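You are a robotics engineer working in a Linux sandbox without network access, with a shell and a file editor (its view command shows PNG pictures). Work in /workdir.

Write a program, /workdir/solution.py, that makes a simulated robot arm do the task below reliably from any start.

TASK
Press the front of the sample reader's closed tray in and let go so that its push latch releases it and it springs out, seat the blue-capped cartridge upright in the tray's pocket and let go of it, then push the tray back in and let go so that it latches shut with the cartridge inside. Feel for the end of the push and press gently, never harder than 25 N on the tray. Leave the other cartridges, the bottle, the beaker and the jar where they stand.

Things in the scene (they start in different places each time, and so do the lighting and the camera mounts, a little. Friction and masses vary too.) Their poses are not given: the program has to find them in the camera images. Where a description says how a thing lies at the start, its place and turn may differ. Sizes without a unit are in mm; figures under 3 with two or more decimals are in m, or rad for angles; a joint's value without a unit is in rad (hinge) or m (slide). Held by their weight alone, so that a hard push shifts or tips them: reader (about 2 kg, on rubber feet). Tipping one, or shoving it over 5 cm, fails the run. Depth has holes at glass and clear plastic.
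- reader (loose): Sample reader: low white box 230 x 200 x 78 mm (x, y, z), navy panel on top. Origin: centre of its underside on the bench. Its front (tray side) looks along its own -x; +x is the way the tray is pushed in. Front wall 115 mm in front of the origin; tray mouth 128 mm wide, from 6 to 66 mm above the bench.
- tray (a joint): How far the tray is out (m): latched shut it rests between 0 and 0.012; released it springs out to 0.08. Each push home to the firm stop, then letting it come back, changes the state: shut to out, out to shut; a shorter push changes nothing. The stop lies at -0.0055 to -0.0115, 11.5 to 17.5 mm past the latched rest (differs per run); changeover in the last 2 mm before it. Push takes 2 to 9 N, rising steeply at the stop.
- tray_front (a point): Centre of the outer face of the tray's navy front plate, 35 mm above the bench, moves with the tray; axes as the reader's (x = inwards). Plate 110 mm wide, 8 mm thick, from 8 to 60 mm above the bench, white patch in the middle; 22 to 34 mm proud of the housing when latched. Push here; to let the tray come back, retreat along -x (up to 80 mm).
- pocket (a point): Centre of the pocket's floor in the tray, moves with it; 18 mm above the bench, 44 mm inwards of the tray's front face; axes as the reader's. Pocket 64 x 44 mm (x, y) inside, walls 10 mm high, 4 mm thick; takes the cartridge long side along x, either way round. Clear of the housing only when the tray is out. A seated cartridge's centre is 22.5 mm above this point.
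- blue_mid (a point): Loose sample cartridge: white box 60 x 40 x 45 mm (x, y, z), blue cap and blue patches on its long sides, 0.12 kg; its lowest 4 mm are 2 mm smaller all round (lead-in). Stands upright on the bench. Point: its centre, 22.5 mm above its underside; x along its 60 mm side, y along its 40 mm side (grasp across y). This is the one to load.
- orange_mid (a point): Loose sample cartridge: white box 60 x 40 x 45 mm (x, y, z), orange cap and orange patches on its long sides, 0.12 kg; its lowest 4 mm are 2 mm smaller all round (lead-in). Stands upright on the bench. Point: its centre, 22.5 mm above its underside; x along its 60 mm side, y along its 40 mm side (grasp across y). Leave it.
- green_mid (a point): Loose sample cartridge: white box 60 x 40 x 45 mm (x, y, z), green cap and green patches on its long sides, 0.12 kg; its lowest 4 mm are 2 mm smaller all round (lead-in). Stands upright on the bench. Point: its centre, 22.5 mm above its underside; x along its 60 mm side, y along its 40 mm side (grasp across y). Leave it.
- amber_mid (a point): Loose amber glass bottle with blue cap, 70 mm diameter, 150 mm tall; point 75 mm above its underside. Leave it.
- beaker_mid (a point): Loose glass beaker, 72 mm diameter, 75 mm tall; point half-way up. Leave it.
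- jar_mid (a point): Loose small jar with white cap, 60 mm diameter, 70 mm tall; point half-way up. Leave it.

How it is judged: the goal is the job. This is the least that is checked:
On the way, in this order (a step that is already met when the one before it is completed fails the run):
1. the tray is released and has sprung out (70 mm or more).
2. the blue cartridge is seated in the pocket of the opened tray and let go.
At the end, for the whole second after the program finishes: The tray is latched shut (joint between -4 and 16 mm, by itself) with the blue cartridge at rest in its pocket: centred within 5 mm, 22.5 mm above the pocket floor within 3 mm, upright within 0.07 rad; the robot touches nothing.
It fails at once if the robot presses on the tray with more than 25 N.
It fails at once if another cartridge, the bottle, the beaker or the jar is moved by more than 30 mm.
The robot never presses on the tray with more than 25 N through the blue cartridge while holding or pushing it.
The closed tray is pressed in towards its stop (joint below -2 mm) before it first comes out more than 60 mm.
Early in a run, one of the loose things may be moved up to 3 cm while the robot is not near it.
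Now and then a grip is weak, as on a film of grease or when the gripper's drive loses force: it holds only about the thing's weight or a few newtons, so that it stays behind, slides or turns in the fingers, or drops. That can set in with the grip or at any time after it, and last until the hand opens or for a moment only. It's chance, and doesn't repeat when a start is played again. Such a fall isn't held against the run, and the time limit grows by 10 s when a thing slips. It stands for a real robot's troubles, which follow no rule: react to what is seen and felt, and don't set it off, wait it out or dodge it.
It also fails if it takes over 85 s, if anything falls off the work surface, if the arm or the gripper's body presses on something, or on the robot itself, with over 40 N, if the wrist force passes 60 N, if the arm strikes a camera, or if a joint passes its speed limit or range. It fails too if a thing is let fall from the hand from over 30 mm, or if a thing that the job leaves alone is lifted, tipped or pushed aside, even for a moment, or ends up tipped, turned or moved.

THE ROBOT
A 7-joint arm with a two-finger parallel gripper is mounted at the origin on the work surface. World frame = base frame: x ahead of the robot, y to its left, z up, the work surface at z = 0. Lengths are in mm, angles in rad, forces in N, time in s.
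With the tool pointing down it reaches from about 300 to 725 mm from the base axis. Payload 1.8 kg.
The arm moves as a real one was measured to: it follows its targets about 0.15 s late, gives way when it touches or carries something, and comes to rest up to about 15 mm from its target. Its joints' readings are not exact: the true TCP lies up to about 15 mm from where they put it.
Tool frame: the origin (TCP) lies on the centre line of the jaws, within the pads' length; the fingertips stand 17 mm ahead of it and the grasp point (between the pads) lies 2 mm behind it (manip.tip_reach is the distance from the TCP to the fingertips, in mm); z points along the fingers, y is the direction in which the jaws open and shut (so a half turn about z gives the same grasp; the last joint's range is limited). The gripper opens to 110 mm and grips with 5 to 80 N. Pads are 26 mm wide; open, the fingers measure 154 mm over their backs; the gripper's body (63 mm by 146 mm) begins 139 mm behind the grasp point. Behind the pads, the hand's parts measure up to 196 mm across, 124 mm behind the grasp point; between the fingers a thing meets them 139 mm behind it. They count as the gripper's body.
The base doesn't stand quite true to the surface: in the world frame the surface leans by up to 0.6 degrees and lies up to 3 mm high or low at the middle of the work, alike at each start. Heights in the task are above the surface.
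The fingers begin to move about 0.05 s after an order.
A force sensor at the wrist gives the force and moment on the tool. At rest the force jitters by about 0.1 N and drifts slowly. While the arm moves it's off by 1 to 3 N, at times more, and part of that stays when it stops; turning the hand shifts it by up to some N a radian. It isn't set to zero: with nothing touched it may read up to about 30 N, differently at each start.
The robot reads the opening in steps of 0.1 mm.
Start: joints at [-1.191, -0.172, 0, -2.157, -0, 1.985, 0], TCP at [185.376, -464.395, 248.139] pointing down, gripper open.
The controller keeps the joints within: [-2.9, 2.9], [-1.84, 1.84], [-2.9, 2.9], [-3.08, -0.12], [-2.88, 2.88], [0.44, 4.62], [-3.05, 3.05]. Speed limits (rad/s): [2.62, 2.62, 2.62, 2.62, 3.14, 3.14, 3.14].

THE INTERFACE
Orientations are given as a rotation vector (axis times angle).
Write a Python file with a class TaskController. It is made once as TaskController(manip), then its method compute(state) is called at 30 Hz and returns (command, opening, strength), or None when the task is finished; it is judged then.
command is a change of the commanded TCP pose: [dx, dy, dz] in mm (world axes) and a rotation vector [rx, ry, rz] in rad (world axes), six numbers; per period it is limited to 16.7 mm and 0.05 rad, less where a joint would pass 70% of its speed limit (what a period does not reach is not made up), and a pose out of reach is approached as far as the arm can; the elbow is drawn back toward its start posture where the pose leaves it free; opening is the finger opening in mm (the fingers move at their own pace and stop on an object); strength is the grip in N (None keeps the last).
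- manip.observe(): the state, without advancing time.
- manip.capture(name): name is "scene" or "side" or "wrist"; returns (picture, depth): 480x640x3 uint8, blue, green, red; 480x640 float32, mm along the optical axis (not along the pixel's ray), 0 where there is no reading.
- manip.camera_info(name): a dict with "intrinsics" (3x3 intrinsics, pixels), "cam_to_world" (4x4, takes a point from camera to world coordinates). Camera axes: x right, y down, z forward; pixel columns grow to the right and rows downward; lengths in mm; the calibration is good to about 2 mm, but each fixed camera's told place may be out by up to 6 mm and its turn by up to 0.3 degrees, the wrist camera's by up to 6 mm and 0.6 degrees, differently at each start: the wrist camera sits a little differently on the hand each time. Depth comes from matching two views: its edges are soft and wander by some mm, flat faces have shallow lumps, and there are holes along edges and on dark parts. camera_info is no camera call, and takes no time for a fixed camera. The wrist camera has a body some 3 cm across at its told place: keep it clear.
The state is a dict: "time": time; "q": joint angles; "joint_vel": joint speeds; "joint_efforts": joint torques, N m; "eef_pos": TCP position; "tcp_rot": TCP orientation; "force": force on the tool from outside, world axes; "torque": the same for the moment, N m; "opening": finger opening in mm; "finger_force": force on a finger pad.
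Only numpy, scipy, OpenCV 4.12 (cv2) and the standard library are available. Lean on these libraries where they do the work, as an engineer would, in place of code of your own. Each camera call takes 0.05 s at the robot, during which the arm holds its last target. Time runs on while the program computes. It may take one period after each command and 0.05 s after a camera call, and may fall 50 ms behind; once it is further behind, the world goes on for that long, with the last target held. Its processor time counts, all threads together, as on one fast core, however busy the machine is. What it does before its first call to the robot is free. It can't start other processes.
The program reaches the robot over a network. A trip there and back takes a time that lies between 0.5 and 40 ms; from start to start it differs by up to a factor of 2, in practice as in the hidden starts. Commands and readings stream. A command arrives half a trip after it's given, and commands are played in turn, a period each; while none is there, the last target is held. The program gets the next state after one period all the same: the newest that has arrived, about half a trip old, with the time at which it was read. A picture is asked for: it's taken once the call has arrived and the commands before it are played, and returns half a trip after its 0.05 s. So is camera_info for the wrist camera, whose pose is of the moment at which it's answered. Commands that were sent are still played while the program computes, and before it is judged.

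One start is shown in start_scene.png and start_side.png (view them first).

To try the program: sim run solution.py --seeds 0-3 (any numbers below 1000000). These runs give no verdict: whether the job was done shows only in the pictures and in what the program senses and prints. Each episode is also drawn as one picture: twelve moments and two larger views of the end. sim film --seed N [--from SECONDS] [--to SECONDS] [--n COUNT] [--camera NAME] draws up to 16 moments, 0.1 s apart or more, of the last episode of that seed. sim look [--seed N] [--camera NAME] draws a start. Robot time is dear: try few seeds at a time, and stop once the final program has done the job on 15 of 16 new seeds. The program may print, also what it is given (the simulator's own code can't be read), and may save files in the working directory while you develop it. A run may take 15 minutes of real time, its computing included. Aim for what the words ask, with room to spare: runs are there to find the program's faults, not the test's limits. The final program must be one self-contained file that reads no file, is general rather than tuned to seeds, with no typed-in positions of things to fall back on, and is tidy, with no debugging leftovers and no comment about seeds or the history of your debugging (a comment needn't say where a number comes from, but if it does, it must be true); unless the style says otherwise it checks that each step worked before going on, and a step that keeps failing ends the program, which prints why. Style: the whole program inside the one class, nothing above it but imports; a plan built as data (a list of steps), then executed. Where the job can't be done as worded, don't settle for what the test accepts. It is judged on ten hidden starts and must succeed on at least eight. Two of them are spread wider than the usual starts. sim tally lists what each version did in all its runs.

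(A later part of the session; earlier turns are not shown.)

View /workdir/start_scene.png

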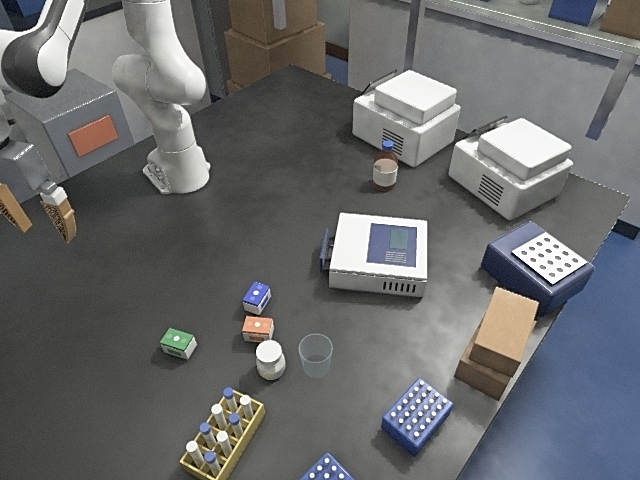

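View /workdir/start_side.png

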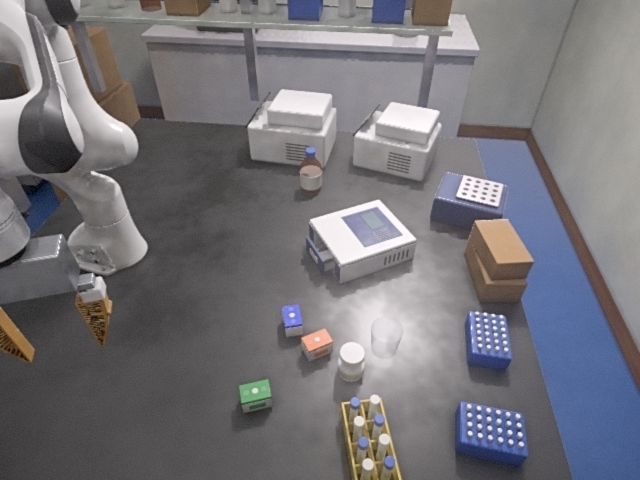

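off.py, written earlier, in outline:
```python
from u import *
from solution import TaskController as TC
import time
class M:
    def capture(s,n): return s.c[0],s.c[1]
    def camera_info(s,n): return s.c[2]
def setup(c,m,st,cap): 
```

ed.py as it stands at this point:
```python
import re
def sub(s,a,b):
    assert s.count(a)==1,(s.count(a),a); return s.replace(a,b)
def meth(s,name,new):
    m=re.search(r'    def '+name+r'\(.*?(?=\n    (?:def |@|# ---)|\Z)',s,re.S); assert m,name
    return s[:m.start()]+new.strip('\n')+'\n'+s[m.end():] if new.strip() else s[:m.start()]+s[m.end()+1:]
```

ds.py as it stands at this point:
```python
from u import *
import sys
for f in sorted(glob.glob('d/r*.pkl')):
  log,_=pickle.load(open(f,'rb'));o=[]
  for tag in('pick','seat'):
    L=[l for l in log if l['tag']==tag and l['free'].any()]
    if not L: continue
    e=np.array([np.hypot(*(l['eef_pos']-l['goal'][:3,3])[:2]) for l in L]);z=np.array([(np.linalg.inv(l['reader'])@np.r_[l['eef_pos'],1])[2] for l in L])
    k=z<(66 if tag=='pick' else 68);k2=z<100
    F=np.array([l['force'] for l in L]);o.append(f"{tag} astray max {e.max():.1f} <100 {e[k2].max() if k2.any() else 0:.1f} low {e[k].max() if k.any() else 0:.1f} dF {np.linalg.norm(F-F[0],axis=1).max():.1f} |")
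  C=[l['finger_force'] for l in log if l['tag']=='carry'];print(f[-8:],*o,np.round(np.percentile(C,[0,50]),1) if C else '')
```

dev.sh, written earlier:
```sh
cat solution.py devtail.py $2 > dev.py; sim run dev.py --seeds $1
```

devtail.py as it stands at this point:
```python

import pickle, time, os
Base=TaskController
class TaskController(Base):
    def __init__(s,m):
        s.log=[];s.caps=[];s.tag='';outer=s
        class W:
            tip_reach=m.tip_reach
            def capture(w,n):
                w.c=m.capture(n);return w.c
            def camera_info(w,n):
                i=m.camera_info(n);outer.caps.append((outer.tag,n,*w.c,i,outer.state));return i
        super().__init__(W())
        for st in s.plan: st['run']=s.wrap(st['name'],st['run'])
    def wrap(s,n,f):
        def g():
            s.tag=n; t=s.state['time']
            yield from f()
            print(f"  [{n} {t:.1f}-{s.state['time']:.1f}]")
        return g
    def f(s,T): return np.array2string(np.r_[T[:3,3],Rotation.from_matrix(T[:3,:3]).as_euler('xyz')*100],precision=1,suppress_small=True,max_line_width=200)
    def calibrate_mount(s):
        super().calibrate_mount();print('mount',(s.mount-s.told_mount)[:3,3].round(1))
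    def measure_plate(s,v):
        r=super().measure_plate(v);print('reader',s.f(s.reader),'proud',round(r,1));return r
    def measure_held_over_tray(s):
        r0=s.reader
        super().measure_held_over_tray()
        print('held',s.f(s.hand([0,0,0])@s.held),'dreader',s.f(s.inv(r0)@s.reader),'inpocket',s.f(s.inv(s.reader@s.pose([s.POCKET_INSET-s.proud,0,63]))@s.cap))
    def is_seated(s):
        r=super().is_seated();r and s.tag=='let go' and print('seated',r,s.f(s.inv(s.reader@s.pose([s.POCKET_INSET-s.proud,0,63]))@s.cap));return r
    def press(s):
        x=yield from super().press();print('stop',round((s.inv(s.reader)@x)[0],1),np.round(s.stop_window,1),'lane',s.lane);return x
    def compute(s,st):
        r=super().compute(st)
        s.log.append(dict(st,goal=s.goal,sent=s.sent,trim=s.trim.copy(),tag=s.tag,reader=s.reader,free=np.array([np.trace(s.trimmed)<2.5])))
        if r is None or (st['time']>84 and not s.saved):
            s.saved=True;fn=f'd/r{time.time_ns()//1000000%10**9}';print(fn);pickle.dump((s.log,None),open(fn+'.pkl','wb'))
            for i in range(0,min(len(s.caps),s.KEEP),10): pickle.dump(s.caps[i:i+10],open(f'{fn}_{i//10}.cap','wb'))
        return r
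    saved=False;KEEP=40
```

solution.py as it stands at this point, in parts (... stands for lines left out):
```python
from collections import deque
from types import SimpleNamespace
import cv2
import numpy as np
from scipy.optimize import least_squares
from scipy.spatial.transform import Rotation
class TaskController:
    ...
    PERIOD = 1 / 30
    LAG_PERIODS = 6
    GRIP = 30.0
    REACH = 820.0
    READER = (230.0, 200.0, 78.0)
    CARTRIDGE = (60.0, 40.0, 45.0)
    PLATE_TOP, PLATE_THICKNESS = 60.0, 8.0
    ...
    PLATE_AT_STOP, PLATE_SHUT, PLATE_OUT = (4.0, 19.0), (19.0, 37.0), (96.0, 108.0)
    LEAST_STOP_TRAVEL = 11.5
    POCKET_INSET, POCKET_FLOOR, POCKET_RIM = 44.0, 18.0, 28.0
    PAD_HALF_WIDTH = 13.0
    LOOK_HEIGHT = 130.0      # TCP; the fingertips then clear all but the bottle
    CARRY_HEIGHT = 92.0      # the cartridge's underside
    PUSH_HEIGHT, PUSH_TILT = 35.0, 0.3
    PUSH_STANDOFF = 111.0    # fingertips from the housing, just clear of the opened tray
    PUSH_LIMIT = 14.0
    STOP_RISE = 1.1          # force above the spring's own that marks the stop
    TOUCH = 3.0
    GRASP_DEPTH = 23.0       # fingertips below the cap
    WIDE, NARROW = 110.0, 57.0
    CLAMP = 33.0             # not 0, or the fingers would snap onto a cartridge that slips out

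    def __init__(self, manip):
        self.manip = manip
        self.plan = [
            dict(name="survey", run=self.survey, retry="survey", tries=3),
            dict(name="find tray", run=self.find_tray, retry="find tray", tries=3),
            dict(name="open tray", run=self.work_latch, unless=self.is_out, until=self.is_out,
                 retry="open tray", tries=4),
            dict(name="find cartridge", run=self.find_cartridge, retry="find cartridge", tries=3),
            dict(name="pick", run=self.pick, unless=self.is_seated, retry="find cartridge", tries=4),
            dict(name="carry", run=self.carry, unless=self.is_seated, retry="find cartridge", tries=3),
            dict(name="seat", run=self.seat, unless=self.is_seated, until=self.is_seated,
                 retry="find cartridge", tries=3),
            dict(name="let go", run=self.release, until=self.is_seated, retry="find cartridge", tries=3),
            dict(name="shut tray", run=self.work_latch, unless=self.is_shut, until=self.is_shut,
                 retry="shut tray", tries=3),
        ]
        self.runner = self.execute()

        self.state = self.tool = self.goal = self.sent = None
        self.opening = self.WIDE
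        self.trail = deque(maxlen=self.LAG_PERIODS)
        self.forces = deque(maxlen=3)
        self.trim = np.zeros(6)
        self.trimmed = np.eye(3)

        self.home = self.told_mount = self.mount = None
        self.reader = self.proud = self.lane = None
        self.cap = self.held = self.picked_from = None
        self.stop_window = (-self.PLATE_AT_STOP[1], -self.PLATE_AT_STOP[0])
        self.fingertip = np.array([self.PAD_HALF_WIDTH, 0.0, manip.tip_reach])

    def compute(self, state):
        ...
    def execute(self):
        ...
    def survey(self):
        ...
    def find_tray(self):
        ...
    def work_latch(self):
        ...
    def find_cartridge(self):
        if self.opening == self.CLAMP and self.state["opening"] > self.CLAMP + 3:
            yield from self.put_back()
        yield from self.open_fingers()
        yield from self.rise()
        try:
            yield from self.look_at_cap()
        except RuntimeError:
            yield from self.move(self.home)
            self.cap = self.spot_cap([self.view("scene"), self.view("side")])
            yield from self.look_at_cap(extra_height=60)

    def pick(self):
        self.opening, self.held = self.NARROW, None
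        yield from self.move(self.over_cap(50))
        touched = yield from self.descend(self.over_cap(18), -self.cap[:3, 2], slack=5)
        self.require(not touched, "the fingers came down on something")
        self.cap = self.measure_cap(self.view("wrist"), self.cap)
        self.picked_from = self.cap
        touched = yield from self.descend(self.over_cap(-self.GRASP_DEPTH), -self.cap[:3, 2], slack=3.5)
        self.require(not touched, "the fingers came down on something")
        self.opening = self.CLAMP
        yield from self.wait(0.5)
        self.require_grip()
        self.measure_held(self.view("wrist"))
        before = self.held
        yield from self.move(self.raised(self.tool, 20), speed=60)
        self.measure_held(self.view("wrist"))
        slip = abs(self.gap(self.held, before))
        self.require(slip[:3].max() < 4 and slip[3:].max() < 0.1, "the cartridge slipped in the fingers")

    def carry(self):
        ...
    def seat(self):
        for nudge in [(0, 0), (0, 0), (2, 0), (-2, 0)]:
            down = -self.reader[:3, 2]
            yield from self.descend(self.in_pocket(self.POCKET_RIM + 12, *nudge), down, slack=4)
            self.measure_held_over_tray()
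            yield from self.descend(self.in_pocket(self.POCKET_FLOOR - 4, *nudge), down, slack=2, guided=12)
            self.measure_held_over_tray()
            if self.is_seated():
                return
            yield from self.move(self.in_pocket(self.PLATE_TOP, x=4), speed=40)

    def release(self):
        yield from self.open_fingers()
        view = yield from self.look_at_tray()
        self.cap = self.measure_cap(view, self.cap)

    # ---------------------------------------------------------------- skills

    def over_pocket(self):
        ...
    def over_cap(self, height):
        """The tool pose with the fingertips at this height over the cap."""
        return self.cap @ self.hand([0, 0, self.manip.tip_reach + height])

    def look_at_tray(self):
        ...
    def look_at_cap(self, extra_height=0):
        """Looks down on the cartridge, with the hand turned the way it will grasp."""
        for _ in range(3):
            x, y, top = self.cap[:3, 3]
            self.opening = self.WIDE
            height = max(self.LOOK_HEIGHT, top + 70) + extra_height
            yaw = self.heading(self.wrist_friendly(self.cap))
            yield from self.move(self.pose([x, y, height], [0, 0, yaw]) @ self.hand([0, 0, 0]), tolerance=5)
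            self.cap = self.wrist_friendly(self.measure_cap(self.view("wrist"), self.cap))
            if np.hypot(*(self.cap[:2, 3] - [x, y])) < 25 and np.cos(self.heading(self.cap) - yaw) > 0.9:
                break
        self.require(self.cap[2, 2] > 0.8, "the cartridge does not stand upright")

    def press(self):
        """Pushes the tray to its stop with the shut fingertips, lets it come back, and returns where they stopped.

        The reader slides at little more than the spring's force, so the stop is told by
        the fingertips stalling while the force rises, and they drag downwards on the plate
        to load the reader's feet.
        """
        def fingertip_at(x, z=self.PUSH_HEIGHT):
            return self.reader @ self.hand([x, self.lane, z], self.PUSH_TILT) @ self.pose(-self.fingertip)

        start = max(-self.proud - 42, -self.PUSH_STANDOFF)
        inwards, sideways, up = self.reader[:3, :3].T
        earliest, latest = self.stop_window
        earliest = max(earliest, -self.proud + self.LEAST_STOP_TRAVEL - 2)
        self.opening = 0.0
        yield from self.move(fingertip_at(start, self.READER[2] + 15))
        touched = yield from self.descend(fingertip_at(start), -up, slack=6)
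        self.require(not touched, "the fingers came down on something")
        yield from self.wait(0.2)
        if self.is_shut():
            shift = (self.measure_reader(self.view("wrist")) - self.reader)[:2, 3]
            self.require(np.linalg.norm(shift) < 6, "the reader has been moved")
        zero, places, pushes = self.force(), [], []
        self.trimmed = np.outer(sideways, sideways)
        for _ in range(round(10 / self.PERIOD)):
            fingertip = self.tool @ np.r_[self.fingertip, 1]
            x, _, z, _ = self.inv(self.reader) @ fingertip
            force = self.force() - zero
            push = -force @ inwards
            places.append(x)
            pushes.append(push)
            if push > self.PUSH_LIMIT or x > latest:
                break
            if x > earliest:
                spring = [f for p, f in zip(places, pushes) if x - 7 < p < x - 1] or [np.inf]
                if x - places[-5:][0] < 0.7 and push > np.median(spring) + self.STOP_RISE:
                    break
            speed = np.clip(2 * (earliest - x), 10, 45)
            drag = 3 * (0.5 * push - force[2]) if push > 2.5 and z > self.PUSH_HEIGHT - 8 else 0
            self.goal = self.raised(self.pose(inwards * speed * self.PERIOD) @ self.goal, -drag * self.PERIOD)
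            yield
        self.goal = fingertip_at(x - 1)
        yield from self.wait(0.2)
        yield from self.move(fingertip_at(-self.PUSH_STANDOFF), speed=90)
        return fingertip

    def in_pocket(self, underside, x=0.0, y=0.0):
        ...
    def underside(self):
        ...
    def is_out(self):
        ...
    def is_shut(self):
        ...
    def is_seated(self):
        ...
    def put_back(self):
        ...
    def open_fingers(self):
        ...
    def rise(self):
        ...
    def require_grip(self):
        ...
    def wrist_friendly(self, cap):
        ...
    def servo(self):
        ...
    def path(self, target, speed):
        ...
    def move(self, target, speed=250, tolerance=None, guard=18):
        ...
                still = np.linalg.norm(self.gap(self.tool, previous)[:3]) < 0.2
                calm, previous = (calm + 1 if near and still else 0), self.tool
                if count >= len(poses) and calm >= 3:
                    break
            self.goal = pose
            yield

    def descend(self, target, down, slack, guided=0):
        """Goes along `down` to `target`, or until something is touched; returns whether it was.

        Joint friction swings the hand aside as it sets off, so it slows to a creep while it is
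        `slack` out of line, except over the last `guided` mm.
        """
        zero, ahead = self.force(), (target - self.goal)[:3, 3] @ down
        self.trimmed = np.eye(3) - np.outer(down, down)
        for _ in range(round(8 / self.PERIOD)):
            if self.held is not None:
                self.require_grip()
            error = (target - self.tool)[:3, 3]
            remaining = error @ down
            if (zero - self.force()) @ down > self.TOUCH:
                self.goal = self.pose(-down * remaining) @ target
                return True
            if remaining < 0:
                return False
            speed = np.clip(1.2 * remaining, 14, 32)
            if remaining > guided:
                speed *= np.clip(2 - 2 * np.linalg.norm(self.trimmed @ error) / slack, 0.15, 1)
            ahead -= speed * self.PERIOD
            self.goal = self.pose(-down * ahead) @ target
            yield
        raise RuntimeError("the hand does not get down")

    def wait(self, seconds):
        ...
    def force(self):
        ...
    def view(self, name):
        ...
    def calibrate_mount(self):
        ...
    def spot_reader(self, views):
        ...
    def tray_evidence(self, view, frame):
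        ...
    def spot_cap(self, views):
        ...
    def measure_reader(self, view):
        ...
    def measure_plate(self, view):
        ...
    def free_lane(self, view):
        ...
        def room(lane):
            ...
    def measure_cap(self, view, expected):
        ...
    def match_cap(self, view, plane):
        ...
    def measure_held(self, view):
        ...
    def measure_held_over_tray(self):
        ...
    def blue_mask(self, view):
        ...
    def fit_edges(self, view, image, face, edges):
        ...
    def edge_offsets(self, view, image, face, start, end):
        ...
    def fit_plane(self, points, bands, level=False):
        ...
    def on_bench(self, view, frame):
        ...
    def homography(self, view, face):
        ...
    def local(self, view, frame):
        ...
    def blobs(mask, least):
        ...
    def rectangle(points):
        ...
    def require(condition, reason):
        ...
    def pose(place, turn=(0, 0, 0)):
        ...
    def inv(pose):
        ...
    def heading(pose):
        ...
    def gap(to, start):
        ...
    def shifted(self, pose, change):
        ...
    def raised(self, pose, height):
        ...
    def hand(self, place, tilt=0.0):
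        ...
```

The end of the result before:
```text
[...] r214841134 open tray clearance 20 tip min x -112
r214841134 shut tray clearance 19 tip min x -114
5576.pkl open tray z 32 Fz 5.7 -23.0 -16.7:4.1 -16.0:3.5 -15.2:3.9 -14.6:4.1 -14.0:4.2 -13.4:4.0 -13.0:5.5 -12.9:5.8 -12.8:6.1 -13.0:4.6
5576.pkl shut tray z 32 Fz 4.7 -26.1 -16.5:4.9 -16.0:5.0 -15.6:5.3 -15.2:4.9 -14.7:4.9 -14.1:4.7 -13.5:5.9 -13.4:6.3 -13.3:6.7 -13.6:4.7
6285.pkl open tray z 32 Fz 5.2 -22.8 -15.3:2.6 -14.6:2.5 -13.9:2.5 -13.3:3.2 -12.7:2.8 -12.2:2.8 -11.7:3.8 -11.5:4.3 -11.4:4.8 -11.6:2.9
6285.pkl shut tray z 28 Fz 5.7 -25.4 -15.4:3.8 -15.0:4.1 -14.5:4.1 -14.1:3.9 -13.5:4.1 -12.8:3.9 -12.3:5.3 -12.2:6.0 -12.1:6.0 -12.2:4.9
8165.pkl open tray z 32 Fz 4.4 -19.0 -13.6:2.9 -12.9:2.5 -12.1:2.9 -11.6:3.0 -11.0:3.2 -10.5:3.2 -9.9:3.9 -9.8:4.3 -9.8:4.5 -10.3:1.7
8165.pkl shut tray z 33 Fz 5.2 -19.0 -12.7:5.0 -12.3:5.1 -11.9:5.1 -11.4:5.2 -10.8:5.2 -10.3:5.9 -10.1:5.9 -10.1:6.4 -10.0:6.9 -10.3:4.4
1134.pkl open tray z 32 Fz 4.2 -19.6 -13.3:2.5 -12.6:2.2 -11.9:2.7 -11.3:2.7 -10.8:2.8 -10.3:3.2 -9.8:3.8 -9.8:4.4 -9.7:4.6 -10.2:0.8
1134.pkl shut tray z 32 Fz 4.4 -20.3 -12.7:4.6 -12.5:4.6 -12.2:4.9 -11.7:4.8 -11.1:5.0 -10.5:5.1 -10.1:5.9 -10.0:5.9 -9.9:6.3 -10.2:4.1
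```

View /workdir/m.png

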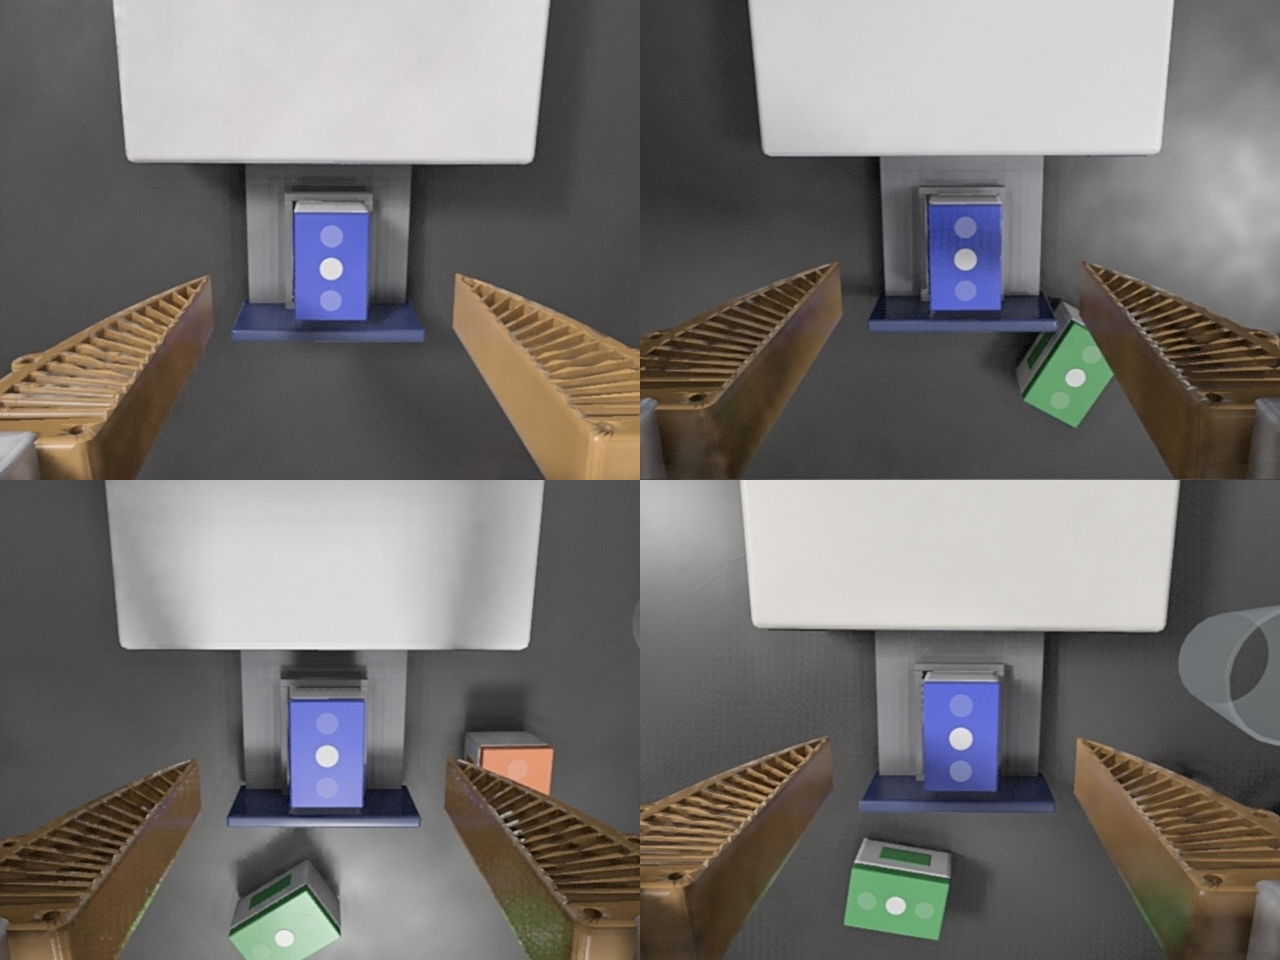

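```bash
cd /workdir; cat > a9.py <<'E'
from off import *
log,caps=load('r214836285');m=M();c=TC(m);setup(c,m,caps[0][5],caps[0][2:5]);c.calibrate_mount();c.reader=log[-1]['reader']
for k in caps:
  if k[1]=='wrist' and k[0] in('find tray','open tray','let go','shut tray'):
    m.c=k[2:5];v=c.view('wrist');r=c.measure_reader(v);b,g,rr=cv2.split(k[2].astype('f4'));a=(g-np.maximum(b,rr)>40)&(abs(v.height-45)<3)&v.valid
    if a.sum()>500:
      P=c.local(v,r)[a];print(k[0],a.sum(),np.percentile(P[:,0],.5).round(1),np.percentile(P[:,1],99.5).round(1),c.rectangle(P[:,:2])[2])
for f in sorted(glob.glob('d/r*.pkl')):
  log,_=pickle.load(open(f,'rb'));F=np.array([l['force'] for l in log]);fr=np.array([l['free'].any() for l in log]);o=[]
  for i in np.nonzero(fr[1:]&~fr[:-1])[0]+1:
    z=F[i-2:i+1].mean(0);S=np.array([F[j-2:j+1].mean(0) for j in range(i,i+35)])-z;o.append(f"{log[i]['tag']} {S[:,2].min():.1f}..{S[:,2].max():.1f}")
  print(o)
E
python3 a9.py
```

```text
find tray 3233 -169.6 -41.8 2.6104876253010514
open tray 1831 -133.0 -64.8 0.8302545180069527
open tray 3142 -168.7 -42.2 2.6142038668651755
let go 3477 -170.0 -41.6 2.6098000636866203
shut tray 3171 -169.4 -41.5 2.6252771575196703
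['open tray 0.0..2.8', 'pick -0.0..1.7', 'seat -0.3..0.3', 'shut tray 0.0..1.6']
['open tray 0.0..2.3', 'pick 0.0..1.6', 'seat -0.0..0.8', 'shut tray 0.0..1.6']
['open tray 0.0..1.5', 'pick -0.1..1.3', 'seat -0.1..0.7', 'shut tray 0.0..1.3']
['open tray 0.0..1.6', 'pick -0.1..0.9', 'seat -0.0..0.3', 'shut tray 0.0..1.0']
```

```bash
cd /workdir; python3 - <<'E'
from ed import *
s=open('solution.py').read()
s=sub(s,'''        zero, ahead = self.force(), (target - self.goal)[:3, 3] @ down
        self.trimmed = np.eye(3) - np.outer(down, down)
        for _ in range(round(8 / self.PERIOD)):
''','''        ahead = (target - self.goal)[:3, 3] @ down
        self.trimmed = np.eye(3) - np.outer(down, down)
        for count in range(round(8 / self.PERIOD)):
            if count * self.PERIOD < 0.35:  # the arm may still be braking from the last move
                zero = self.force()
''')
s=sub(s,'''        for nudge in [(0, 0), (0, 0), (2, 0), (-2, 0)]:
            down''','''        for nudge in [(0, 0), (0, 0), (2, 0), (-2, 0)]:
            down''')
s=sub(s,'''"""Pushes the tray to its stop with the shut fingertips, lets it come back, and returns where they stopped.
''','''"""Pushes the tray to its stop with the shut fingertips and lets it back; returns where they stopped.
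''')
open('solution.py','w').write(s)
E
sed -i 's/z=F\[i-2:i+1\].mean(0)/i+=10;z=F[i-2:i+1].mean(0)/' a9.py; python3 a9.py | tail -4; sed -n '/# -* vision/,$p' solution.py; awk 'length>120' solution.py
```

```text
['open tray -1.2..0.2', 'pick -0.4..0.5', 'seat -0.4..0.4', 'shut tray -0.3..0.5']
['open tray -0.8..0.0', 'pick -0.7..0.2', 'seat -0.1..0.7', 'shut tray -0.5..0.3']
['open tray -0.9..0.0', 'pick -0.8..0.0', 'seat -0.3..0.3', 'shut tray -0.8..0.1']
['open tray -0.4..0.4', 'pick -0.6..0.0', 'seat -0.1..0.4', 'shut tray -0.2..0.6']
    # ---------------------------------------------------------------- vision

    def view(self, name):
        """A picture with each pixel's world point and height above the bench seen in it."""
        picture, depth = self.manip.capture(name)
        info = self.manip.camera_info(name)
        view = SimpleNamespace(picture=picture, valid=depth > 0, K=info["intrinsics"], camera=info["cam_to_world"])
        if name == "wrist":
            view.tool = view.camera @ self.inv(self.told_mount)
            view.camera = view.tool @ self.mount
        rows, columns = np.indices(depth.shape, dtype=np.float32)
        pixels = cv2.merge([columns * depth, rows * depth, depth])
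        view.points = cv2.transform(pixels, np.c_[view.camera[:3, :3] @ np.linalg.inv(view.K), view.camera[:3, 3]])
        sample = view.points[::6, ::6][view.valid[::6, ::6]]
        view.bench = self.fit_plane(sample[abs(sample[:, 2]) < 30], (12, 6, 3), level=True)
        view.height = self.local(view, view.bench)[..., 2]
        blue, green, red = cv2.split(cv2.GaussianBlur(picture, (3, 3), 0).astype(np.float32))
        view.brightness = (blue + green + red) / 3
        view.blueness = blue - np.maximum(green, red)
        return view

    def calibrate_mount(self):
        """Corrects the wrist camera's place on the hand from where it sees the open fingertips."""
        picture, depth = self.manip.capture("wrist")
        info = self.manip.camera_info("wrist")
        self.told_mount = self.inv(self.tool) @ info["cam_to_world"]
        blue, _, red = cv2.split(cv2.GaussianBlur(picture, (3, 3), 0).astype(np.float32))
        close = cv2.dilate(np.uint8((depth > 0) & (depth < 260)), np.ones((13, 13), np.uint8))
        rows, columns = np.nonzero((red > 1.2 * blue + 6) & (close > 0))
        rays = []
        for side in (-1, 1):
            mine = side * (columns - info["intrinsics"][0, 2]) > 0
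            self.require(mine.sum() > 1000, "the wrist camera does not see the fingers")
            tip = np.argmin(rows[mine] + side * columns[mine])
            ray = self.told_mount[:3, :3] @ np.linalg.solve(info["intrinsics"], [columns[mine][tip], rows[mine][tip], 1])
            rays.append(ray / ray[2])
        reach = self.state["opening"] / abs(rays[0][1] - rays[1][1])
        shift = self.fingertip - (self.told_mount[:3, 3] + reach * np.mean(rays, axis=0))
        self.mount = self.pose(np.clip(shift, -9, 9)) @ self.told_mount

    def spot_reader(self, views):
        """The reader's rough frame from the fixed cameras: a top of its height and size, its tray towards the robot."""
        for view in views:
            for mask in self.blobs(view.valid & (abs(view.height - self.READER[2]) < 7), 1500):
                centre, size, yaw = self.rectangle(view.points[mask][:, :2])
                if np.all(abs(size - self.READER[:2]) < 25):
                    frames = [self.pose([*centre, 0], [0, 0, yaw + k * np.pi / 2]) for k in range(4)]
                    frames = [frame for frame in frames if frame[:2, 0] @ centre > 0]
                    frame = max(frames, key=lambda frame: sum(self.tray_evidence(seen, frame) for seen in views))
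                    return frame @ self.pose([-self.READER[0] / 2, 0, 0])
        raise RuntimeError("the fixed cameras do not see the reader")

    def tray_evidence(self, view, frame):
        """How many points stand where the shut tray would, for a reader centred on `frame`."""
        x, y, _ = cv2.split(self.local(view, frame))
        ahead = -x - self.READER[0] / 2
        return np.sum(view.valid & (ahead > 8) & (ahead < 40) & (abs(y) < 50) & (abs(view.height - 45) < 20))

    def spot_cap(self, views):
        """The cap's rough frame from the fixed cameras: the blue patch within reach that is most like it."""
        found = []
        for view in views:
            for mask in self.blobs(self.blue_mask(view), 100):
                top = np.percentile(view.height[mask], 70)
                centre, size, yaw = self.rectangle(view.points[mask & (view.height > top - 8)][:, :2])
                misfit = abs(size - self.CARTRIDGE[:2]).max()
                if misfit < 20 and 35 < top < 70 and np.hypot(*centre) < self.REACH:
                    found.append((misfit + abs(top - self.CARTRIDGE[2]), self.pose([*centre, top], [0, 0, yaw])))
        self.require(found, "the fixed cameras do not see an upright blue cartridge within reach")
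        return min(found, key=lambda item: item[0])[1]

    def measure_reader(self, view):
        """The reader's frame from the front and side edges of its top."""
        rough = self.on_bench(view, self.reader)
        x, y, _ = cv2.split(self.local(view, rough))
        top = view.valid & (abs(view.height - self.READER[2]) < 3) & (x > -50) & (abs(y) < 150)
        masks = self.blobs(top, 8000)
        self.require(masks, "the wrist camera does not see the reader")
        mask = max(masks, key=np.sum)
        across = np.c_[x[mask], y[mask]]
        _, _, yaw = self.rectangle(across)
        yaw = (yaw + np.pi / 4) % (np.pi / 2) - np.pi / 4
        across = across @ Rotation.from_rotvec([0, 0, yaw]).as_matrix()[:2, :2]
        low, high = np.percentile(across, [0.5, 99.5], axis=0)
        half = self.READER[1] / 2 - 2
        self.require(high[1] - low[1] > 1.4 * half, "the wrist camera sees too little of the reader")
        front = [low[0] - 1, (low[1] + high[1]) / 2, self.READER[2]]
        face = rough @ self.pose([0, 0, 0], [0, 0, yaw]) @ self.pose(front)
        edges = [((0, -90), (0, 90)), ((8, half), (45, half)), ((45, -half), (8, -half))]
        return self.fit_edges(view, view.brightness, face, edges) @ self.pose([0, 0, -self.READER[2]])

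    def measure_plate(self, view):
        """How far the outer face of the tray's plate stands proud of the housing."""
        x, y, z = cv2.split(self.local(view, self.reader))
        top = view.valid & (abs(z - self.PLATE_TOP) < 2.5) & (abs(abs(y) - 39) < 11) & (x < -8) & (x > -115)
        self.require(top.sum() > 100, "the wrist camera does not see the tray's plate")
        front = np.median(x[top]) - self.PLATE_THICKNESS / 2
        face = self.reader @ self.pose([front, 0, self.PLATE_TOP])
        offsets = self.edge_offsets(view, view.blueness, face, (0, -48), (0, 48))[2]
        self.require(len(offsets), "the tray's plate is out of the picture")
        return np.median(offsets) - front

    def free_lane(self, view):
        """Where across the plate to press, as near its middle as what stands before the opened tray allows."""
        x, y, z = cv2.split(self.local(view, self.reader))
        ahead = view.valid & (z > 20) & (z < 90) & (x < -self.PUSH_STANDOFF) & (x > -220) & (abs(y) < 90)
        ahead = cv2.morphologyEx(np.uint8(ahead), cv2.MORPH_OPEN, np.ones((7, 7), np.uint8)) > 0
        behind_fingers = (-x[ahead] - self.PUSH_STANDOFF - 32).clip(0)

        def room(lane):
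            return np.hypot(behind_fingers, (abs(y[ahead] - lane) - 8).clip(0)).min(initial=18)

        return max(sorted(range(-42, 43, 6), key=abs), key=room)

    def measure_cap(self, view, expected):
        """The frame of the blue cap nearest to `expected`, whether it stands, leans or is held."""
        found = []
        for mask in self.blobs(self.blue_mask(view), 1500):
            core = mask & (view.blueness > 0.6 * np.percentile(view.blueness[mask], 90))
            core = cv2.erode(np.uint8(core), np.ones((3, 3), np.uint8)) > 0
            if core.sum() > 500:
                found.append(self.match_cap(view, self.fit_plane(view.points[core], (8, 4, 2, 1.5))))
        found = [face for face in found if face is not None]
        self.require(found, "the wrist camera does not see the blue cap")
        face = min(found, key=lambda cap: np.linalg.norm((cap - expected)[:3, 3]))
        if face[:3, 0] @ expected[:3, 0] < 0:
            face = face @ self.pose([0, 0, 0], [0, 0, np.pi])
        a, b = np.divide(self.CARTRIDGE[:2], 2)
        edges = [((-a, 4 - b), (-a, b - 4)), ((4 - a, b), (a - 4, b)),
                 ((a, b - 4), (a, 4 - b)), ((a - 4, -b), (4 - a, -b))]
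        return self.fit_edges(view, view.blueness, face, edges)

    def match_cap(self, view, plane):
        """Where on `plane` a cap-sized box holds the most blue, or None if what is there is no cap."""
        off_plane = view.valid & (abs(self.local(view, plane)[..., 2]) > 4)
        blue = np.where(off_plane, 0, view.blueness.clip(0))
        length, width = (int(side) + 1 for side in self.CARTRIDGE[:2])
        best = None
        for yaw in np.radians(np.arange(0, 180, 4)):
            corner = plane @ self.pose([0, 0, 0], [0, 0, yaw]) @ self.pose([-60, -60, 0])
            patch = cv2.warpPerspective(blue, self.homography(view, corner), (121, 121),
                                        flags=cv2.INTER_LINEAR | cv2.WARP_INVERSE_MAP)
            _, score, _, (x, y) = cv2.minMaxLoc(cv2.blur(patch, (length, width), borderType=cv2.BORDER_CONSTANT))
            if best is None or score > best[0]:
                best = score, patch, x, y, corner
        score, patch, x, y, corner = best
        filled = cv2.getRectSubPix(patch, (length, width), (x, y)) > 0.3 * score
        wider = cv2.getRectSubPix(patch, (length + 20, width + 20), (x, y))
        is_cap = filled.mean() > 0.8 and wider.sum() < 1.3 * score * length * width
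        return corner @ self.pose([x, y, 0]) if is_cap else None

    def measure_held(self, view):
        """Finds the cap in the world and in the tool's frame."""
        self.cap = self.measure_cap(view, view.tool)
        held = self.inv(view.tool) @ self.cap
        self.require(np.all(abs(held[:3, 3]) < [25, 8, 22]), "the cartridge is not in the fingers")
        self.require(held[2, 2] < -np.cos(0.3), "the cartridge has turned in the fingers")
        self.held = held

    def measure_held_over_tray(self):
        view = self.view("wrist")
        self.reader = self.measure_reader(view)
        self.measure_held(view)

    def blue_mask(self, view):
        """Blue pixels, clear of the bench, that are not the reader's own navy parts."""
        x, y, _ = cv2.split(self.local(view, self.reader))
        housing = (x > -8) & (x < self.READER[0]) & (abs(y) < 108) & (view.height < self.READER[2] + 8)
        plate = abs(x + (self.proud or self.PLATE_SHUT[1] - 10) - 2) < 9.5
        plate &= (abs(y) < 62) & (view.height < self.PLATE_TOP + 2)
        return view.valid & (view.blueness > 18) & (view.height > 30) & ~housing & ~plate

    def fit_edges(self, view, image, face, edges):
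        """Slides and turns `face` in its plane until its edges lie where `image` falls off; its width is left free."""
        for _ in range(2):
            parts = [self.edge_offsets(view, image, face, *edge) for edge in edges]
            places, normals, offsets = (np.concatenate(part) for part in zip(*parts))
            lever = places[:, 0] * normals[:, 1] - places[:, 1] * normals[:, 0]
            design = np.c_[normals, lever / 50, abs(normals[:, 1])]
            fit = least_squares(lambda p: np.r_[design @ p - offsets, 0.1 * p], np.zeros(4), loss="cauchy", f_scale=0.5)
            face = face @ self.pose([*fit.x[:2], 0], [0, 0, fit.x[2] / 50])
        return face

    def edge_offsets(self, view, image, face, start, end):
        """Places along an edge (outside to its left), its normal, and how far out `image` falls most steeply."""
        along = np.subtract(end, start, dtype=float)
        normal = np.array([-along[1], along[0]]) / np.linalg.norm(along)
        places, steps = np.linspace(start, end, 48), np.arange(-5, 5.01, 0.125)
        grid = places[:, None] + steps[None, :, None] * normal
        pixels = cv2.perspectiveTransform(grid, self.homography(view, face)).astype(np.float32)
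        strip = cv2.remap(image, pixels, None, cv2.INTER_LINEAR, borderValue=np.nan)
        profiles = cv2.GaussianBlur(strip.reshape(8, 6, -1).mean(axis=1), (7, 1), 0)
        seen = np.isfinite(profiles).all(axis=1)
        offsets = steps[np.gradient(profiles[seen], axis=1).argmin(axis=1)]
        return places.reshape(8, 6, 2).mean(axis=1)[seen], np.tile(normal, (seen.sum(), 1)), offsets

    def fit_plane(self, points, bands, level=False):
        """A frame on the plane that most points lie on, z upwards; outliers are shed in narrowing bands."""
        self.require(len(points) > 100, "too few depth readings")
        points = points.astype(float)
        design = np.c_[points[:, :2], np.ones(len(points))]
        slope = [0, 0, np.median(points[:, 2])] if level else np.linalg.lstsq(design, points[:, 2], rcond=None)[0]
        for band in bands:
            keep = abs(design @ slope - points[:, 2]) < band
            self.require(keep.sum() > 50, "no flat face in the depth readings")
            slope = np.linalg.lstsq(design[keep], points[keep, 2], rcond=None)[0]
        turn = Rotation.align_vectors([[-slope[0], -slope[1], 1]], [[0, 0, 1]])[0]
        return self.pose(points[keep].mean(axis=0), turn.as_rotvec())

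    def on_bench(self, view, frame):
        """`frame` laid flat on the bench as this view sees it."""
        local = self.inv(view.bench) @ frame
        return view.bench @ self.pose([*local[:2, 3], 0], [0, 0, self.heading(local)])

    def homography(self, view, face):
        """From x, y on `face` to pixels."""
        return view.K @ (self.inv(view.camera) @ face)[:3, [0, 1, 3]]

    def local(self, view, frame):
        return cv2.transform(view.points, self.inv(frame)[:3])

    @staticmethod
    def blobs(mask, least):
        count, labels, stats, _ = cv2.connectedComponentsWithStats(np.uint8(mask), connectivity=4)
        return [labels == k for k in range(1, count) if stats[k, cv2.CC_STAT_AREA] >= least]

    @staticmethod
    def rectangle(points):
        """Centre, (long, short) size and the long side's direction of the least box around 2D points."""
        centre, size, degrees = cv2.minAreaRect(np.ascontiguousarray(points, dtype=np.float32))
        return np.array(centre), np.sort(size)[::-1], np.radians(degrees + 90 * (size[1] > size[0]))

    # ---------------------------------------------------------------- poses

    @staticmethod
    def require(condition, reason):
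        if not condition:
            raise RuntimeError(reason)

    @staticmethod
    def pose(place, turn=(0, 0, 0)):
        matrix = np.eye(4)
        matrix[:3, :3] = Rotation.from_rotvec(turn).as_matrix()
        matrix[:3, 3] = place
        return matrix

    @staticmethod
    def inv(pose):
        return np.linalg.inv(pose)

    @staticmethod
    def heading(pose):
        return np.arctan2(pose[1, 0], pose[0, 0])

    @staticmethod
    def gap(to, start):
        """The shift and turn, in world axes, from `start` to `to`."""
        return np.r_[to[:3, 3] - start[:3, 3], Rotation.from_matrix(to[:3, :3] @ start[:3, :3].T).as_rotvec()]

    def shifted(self, pose, change):
        result = self.pose(pose[:3, 3] + change[:3], change[3:])
        result[:3, :3] = result[:3, :3] @ pose[:3, :3]
        return result

    def raised(self, pose, height):
        return self.pose([0, 0, height]) @ pose

    def hand(self, place, tilt=0.0):
        """The tool pointing down at `place`, its camera towards +x, its tips tilted that way too."""
        return self.pose(place, [0, -tilt, 0]) @ self.pose([0, 0, 0], [np.pi, 0, 0])
            ray = self.told_mount[:3, :3] @ np.linalg.solve(info["intrinsics"], [columns[mine][tip], rows[mine][tip], 1])
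```

```bash
cd /workdir; python3 - <<'E'
from ed import *
s=open('solution.py').read()
s=s.replace("self.descend(","self.feel_to(")
i=s.index("    def descend(");j=s.index("    def wait(")
b=s[i:j].replace("def descend(","def feel_to(").replace("down","way").replace("the hand does not get way","the hand does not get to where it should")
s=s[:i]+b+s[j:]
s=sub(s,"        yield from self.move(self.raised(self.tool, 20), speed=60)\n","        yield from self.back_out(18)\n")
s=meth(s,'open_fingers','''
    def let_go(self):
        self.held = None
        if self.opening == self.CLAMP:
            self.opening = self.straddle
            yield from self.wait(0.3)
        if self.opening == self.straddle:
            yield from self.back_out(self.GRASP_DEPTH)

    def back_out(self, height):
        """Goes straight up from between things."""
        yield from self.feel_to(self.raised(self.tool, height), self.reader[:3, 2], slack=5)
''')
s=s.replace("self.open_fingers()","self.let_go()")
s=sub(s,'''    def release(self):
''','''    def release(self):
        self.straddle = self.RELEASE
''')
s=sub(s,"self.opening, self.held = self.NARROW, None","self.opening = self.straddle")
s=sub(s,"    WIDE, NARROW = 110.0, 57.0\n","    WIDE, RELEASE = 110.0, 66.0\n    STRADDLES = (57.0, 50.0)\n")
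s=sub(s,"        self.cap = self.held = self.picked_from = None\n","        self.cap = self.held = self.picked_from = None\n        self.grasp_shift = self.straddle = None\n")
s=sub(s,"self.hand([0, 0, self.manip.tip_reach + height])","self.hand([self.grasp_shift, 0, self.manip.tip_reach + height])")
s=sub(s,'''            self.cap = self.wrist_friendly(self.measure_cap(self.view("wrist"), self.cap))
''','''            view = self.view("wrist")
            self.cap = self.wrist_friendly(self.measure_cap(view, self.cap))
''')
s=sub(s,'''"the cartridge does not stand upright")
''','''"the cartridge does not stand upright")
        self.grasp_shift, self.straddle = self.free_grasp(view)
''')
s=meth(s,'free_lane','''
    def free_lane(self, view):
        """Where across the plate to press, as near its middle as what stands before the opened tray allows."""
        x, y, z = cv2.split(self.local(view, self.reader))
        ahead = self.solid(view, (z > 20) & (z < 90) & (x < -self.PUSH_STANDOFF) & (abs(y) < 90))
        behind_fingers = (-x[ahead] - self.PUSH_STANDOFF - 32).clip(0)

        def room(lane):
            return np.hypot(behind_fingers, (abs(y[ahead] - lane) - 8).clip(0)).min(initial=18)

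        return max(sorted(range(-42, 43, 6), key=abs), key=room)

    def free_grasp(self, view):
        """The shift along the cartridge and the opening that keep the tapered fingers off its neighbours."""
        x, y, z = cv2.split(self.local(view, self.cap))
        beside = self.solid(view, (z > -self.GRASP_DEPTH - 3) & (z < 45) & (abs(y) > self.CARTRIDGE[1] / 2 + 6))
        x, free = x[beside], abs(y[beside]) - 2 - 0.4 * (z[beside] + self.GRASP_DEPTH)

        def room(grasp):
            shift, opening = grasp
            along = (abs(x - shift) - self.PAD_HALF_WIDTH).clip(0)
            return np.hypot(along, (free - opening / 2).clip(0)).min(initial=8)

        return max(((shift, opening) for shift in (0, 7, -7, 14, -14) for opening in self.STRADDLES), key=room)

    def solid(self, view, mask):
        """`mask` without depth holes and the thin fringes of false depth along edges."""
        return cv2.morphologyEx(np.uint8(mask & view.valid), cv2.MORPH_OPEN, np.ones((7, 7), np.uint8)) > 0
''')
s=sub(s,'''            ray = self.told_mount[:3, :3] @ np.linalg.solve(info["intrinsics"], [columns[mine][tip], rows[mine][tip], 1])
''','''            pixel = [columns[mine][tip], rows[mine][tip], 1]
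            ray = self.told_mount[:3, :3] @ np.linalg.solve(info["intrinsics"], pixel)
''')
s=sub(s,'''            fit = least_squares(lambda p: np.r_[design @ p - offsets, 0.1 * p], np.zeros(4), loss="cauchy", f_scale=0.5)
''','''            fit = least_squares(lambda p: np.r_[design @ p - offsets, 0.1 * p], np.zeros(4),
                                loss="cauchy", f_scale=0.5)
''')
open('solution.py','w').write(s)
s=open('devtail.py').read()
s=sub(s,"    def press(s)","    def free_grasp(s,v):\n        r=super().free_grasp(v);print('grasp',r);return r\n    def press(s)")
open('devtail.py','w').write(s)
E
sed -n '/def feel_to/,/def wait/p' solution.py; rm d/r*; sh dev.sh 100,130 > o3.txt;  sh dev.sh 14 inj.py >> o3.txt; grep -vE "mount|reader \[.*proud" o3.txt | cut -c1-170; python3 ds.py
```

```text
    def feel_to(self, target, way, slack, guided=0):
        """Goes along `way` to `target`, or until something is touched; returns whether it was.

        Joint friction swings the hand aside as it sets off, so it slows to a creep while it is
        `slack` out of line, except over the last `guided` mm.
        """
        ahead = (target - self.goal)[:3, 3] @ way
        self.trimmed = np.eye(3) - np.outer(way, way)
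        for count in range(round(8 / self.PERIOD)):
            if count * self.PERIOD < 0.35:  # the arm may still be braking from the last move
                zero = self.force()
            if self.held is not None:
                self.require_grip()
            error = (target - self.tool)[:3, 3]
            remaining = error @ way
            if (zero - self.force()) @ way > self.TOUCH:
                self.goal = self.pose(-way * remaining) @ target
                return True
            if remaining < 0:
                return False
            speed = np.clip(1.2 * remaining, 14, 32)
            if remaining > guided:
                speed *= np.clip(2 - 2 * np.linalg.norm(self.trimmed @ error) / slack, 0.15, 1)
            ahead -= speed * self.PERIOD
            self.goal = self.pose(-way * ahead) @ target
            yield
        raise RuntimeError("the hand does not get to where it should")

    def wait(self, seconds):
seed 100: ran (51.83 s, 0.11 s of it while the program computed)
  peaks (forces smoothed over 0.04 s; joint_speed as a share of its limit): {'wrist_N': 9.66, 'joint_speed': 0.58}
  printed:
      [survey 0.0-0.1]
      [find tray 0.1-3.9]
    stop -13.3 [-19.  -4.] lane 0
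      [open tray 3.9-15.9]
    grasp (0, 57.0)
      [find cartridge 15.9-18.4]
      [pick 18.4-26.1]
    held [ 0.5  0.6  8.8 -0.2 -0.5 -0.5] dreader [-1.3 -0.  -0.2  0.   0.3 -0. ] inpocket [ 2.6  0.4 74.1 -0.4 -1.4 -1.5]
      [carry 26.1-30.2]
    held [ 0.6  0.6  8.9 -0.1 -0.6 -0.2] dreader [-0.2  1.  -1.1  0.1 -0.1  0. ] inpocket [ 0.4 -1.  21.9  0.1  0.   0.2]
    held [ 0.2  0.7  9.  -0.1 -1.4  0.1] dreader [ 0.   0.5  0.9  0.  -0.1  0.1] inpocket [ 0.1 -0.4  0.1 -0.1 -0.8  0.3]
      [seat 30.2-34.1]
      [let go 34.1-38.1]
    seated True [ 0.3 -0.6  0.  -0.5 -0.1 -0.2]
    stop -13.8 [-19.8 -11.8] lane 0
      [shut tray 38.1-50.3]
    Done: the tray is latched with the blue cartridge inside.
    d/r214992201
seed 130: ran (52.46 s, 0.13 s of it while the program computed)
  peaks (forces smoothed over 0.04 s; joint_speed as a share of its limit): {'wrist_N': 9.78, 'joint_speed': 0.61}
  printed:
      [survey 0.0-0.1]
      [find tray 0.1-3.3]
    stop -12.9 [-19.  -4.] lane 0
      [open tray 3.3-14.9]
    grasp (7, 50.0)
      [find cartridge 14.9-18.3]
      [pick 18.3-26.6]
    held [-6.8  0.3  9.2 -0.1  0.   1.7] dreader [-0.4  0.6 -0.1  0.1  0.2  0.1] inpocket [-0.9 -1.1 74.3 -0.7 -0.5 -0.4]
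      [carry 26.6-30.1]
    held [-6.7  0.7  9.2 -0.   0.2  1.4] dreader [-0.1  0.7 -1.1  0.1 -0.1  0. ] inpocket [ 0.1 -0.1 21.9 -0.1  0.2 -0.3]
    held [-6.7  0.3  9.3  0.4  0.4  1.4] dreader [-0.   0.5  0.9 -0.  -0.   0.1] inpocket [ 0.4 -1.   0.1  0.4  0.2 -0.4]
      [seat 30.1-34.3]
      [let go 34.3-38.4]
    seated True [ 0.  -1.4  0.2  0.3 -0.3 -1.4]
    stop -13.1 [-18.6 -10.6] lane 0
      [shut tray 38.4-51.0]
    Done: the tray is latched with the blue cartridge inside.
    d/r214988539
seed 100 drawn, picture: /workdir/pics/film_68_100.png
seed 130 drawn, picture: /workdir/pics/film_68_130.png
2 run
seed 14: ran (73.01 s, 0.1 s of it while the program computed)
  peaks (forces smoothed over 0.04 s; joint_speed as a share of its limit): {'wrist_N': 10.36, 'joint_speed': 0.63}
  printed:
      [survey 0.0-0.1]
    mode lift
      [find tray 0.1-3.5]
    10.6 s: 'open tray' failed: the reader has been moved
    stop -10.2 [-19.  -4.] lane 0
      [open tray 10.6-22.8]
    grasp (0, 57.0)
      [find cartridge 22.8-26.0]
    inject 31.2083 [-204. -146.   -1.]
    33.8 s: 'pick' failed: the cartridge slipped in the fingers
    grasp (0, 57.0)
      [find cartridge 33.8-40.6]
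      [pick 40.6-46.6]
    held [-1.6 -0.3  9.  -0.1  0.1 -0.4] dreader [ 0.2 -0.4  0.1 -0.1 -0.   0.1] inpocket [-0.1  0.7 74.2  0.5 -0.5  0.6]
      [carry 46.6-50.8]
    held [-2.  -0.2  9.1 -0.1  0.2 -0.6] dreader [ 0.2  1.1 -1.5  0.2  0.1  0.2] inpocket [-0.6 -0.8 21.8 -0.3  0.  -0.4]
    held [-2.1 -0.3  9.1 -0.1  0.  -0.3] dreader [ 0.1  0.3  0.8 -0.  -0.1 -0. ] inpocket [ 0.1 -0.6 -0.1 -0.1 -0.1  0. ]
      [seat 50.8-55.3]
      [let go 55.3-59.4]
    seated True [ 0.3 -0.6 -0.1  0.1 -0.2  0.5]
    stop -10.0 [-14.8  -6.8] lane 0
      [shut tray 59.4-71.5]
    Done: the tray is latched with the blue cartridge inside.
    d/r215058552
seed 14 drawn, picture: /workdir/pics/film_69_14.png
1 run
8539.pkl pick astray max 6.7 <100 6.0 low 6.0 dF 4.3 | seat astray max 3.9 <100 1.6 low 0.8 dF 5.0 | [30. 30.]
2201.pkl pick astray max 6.9 <100 6.3 low 6.3 dF 6.0 | seat astray max 2.9 <100 1.3 low 0.8 dF 4.8 | [30. 30.]
8552.pkl pick astray max 9.3 <100 6.3 low 6.3 dF 4.5 | seat astray max 4.3 <100 1.9 low 0.7 dF 5.7 | [30. 30.]
```

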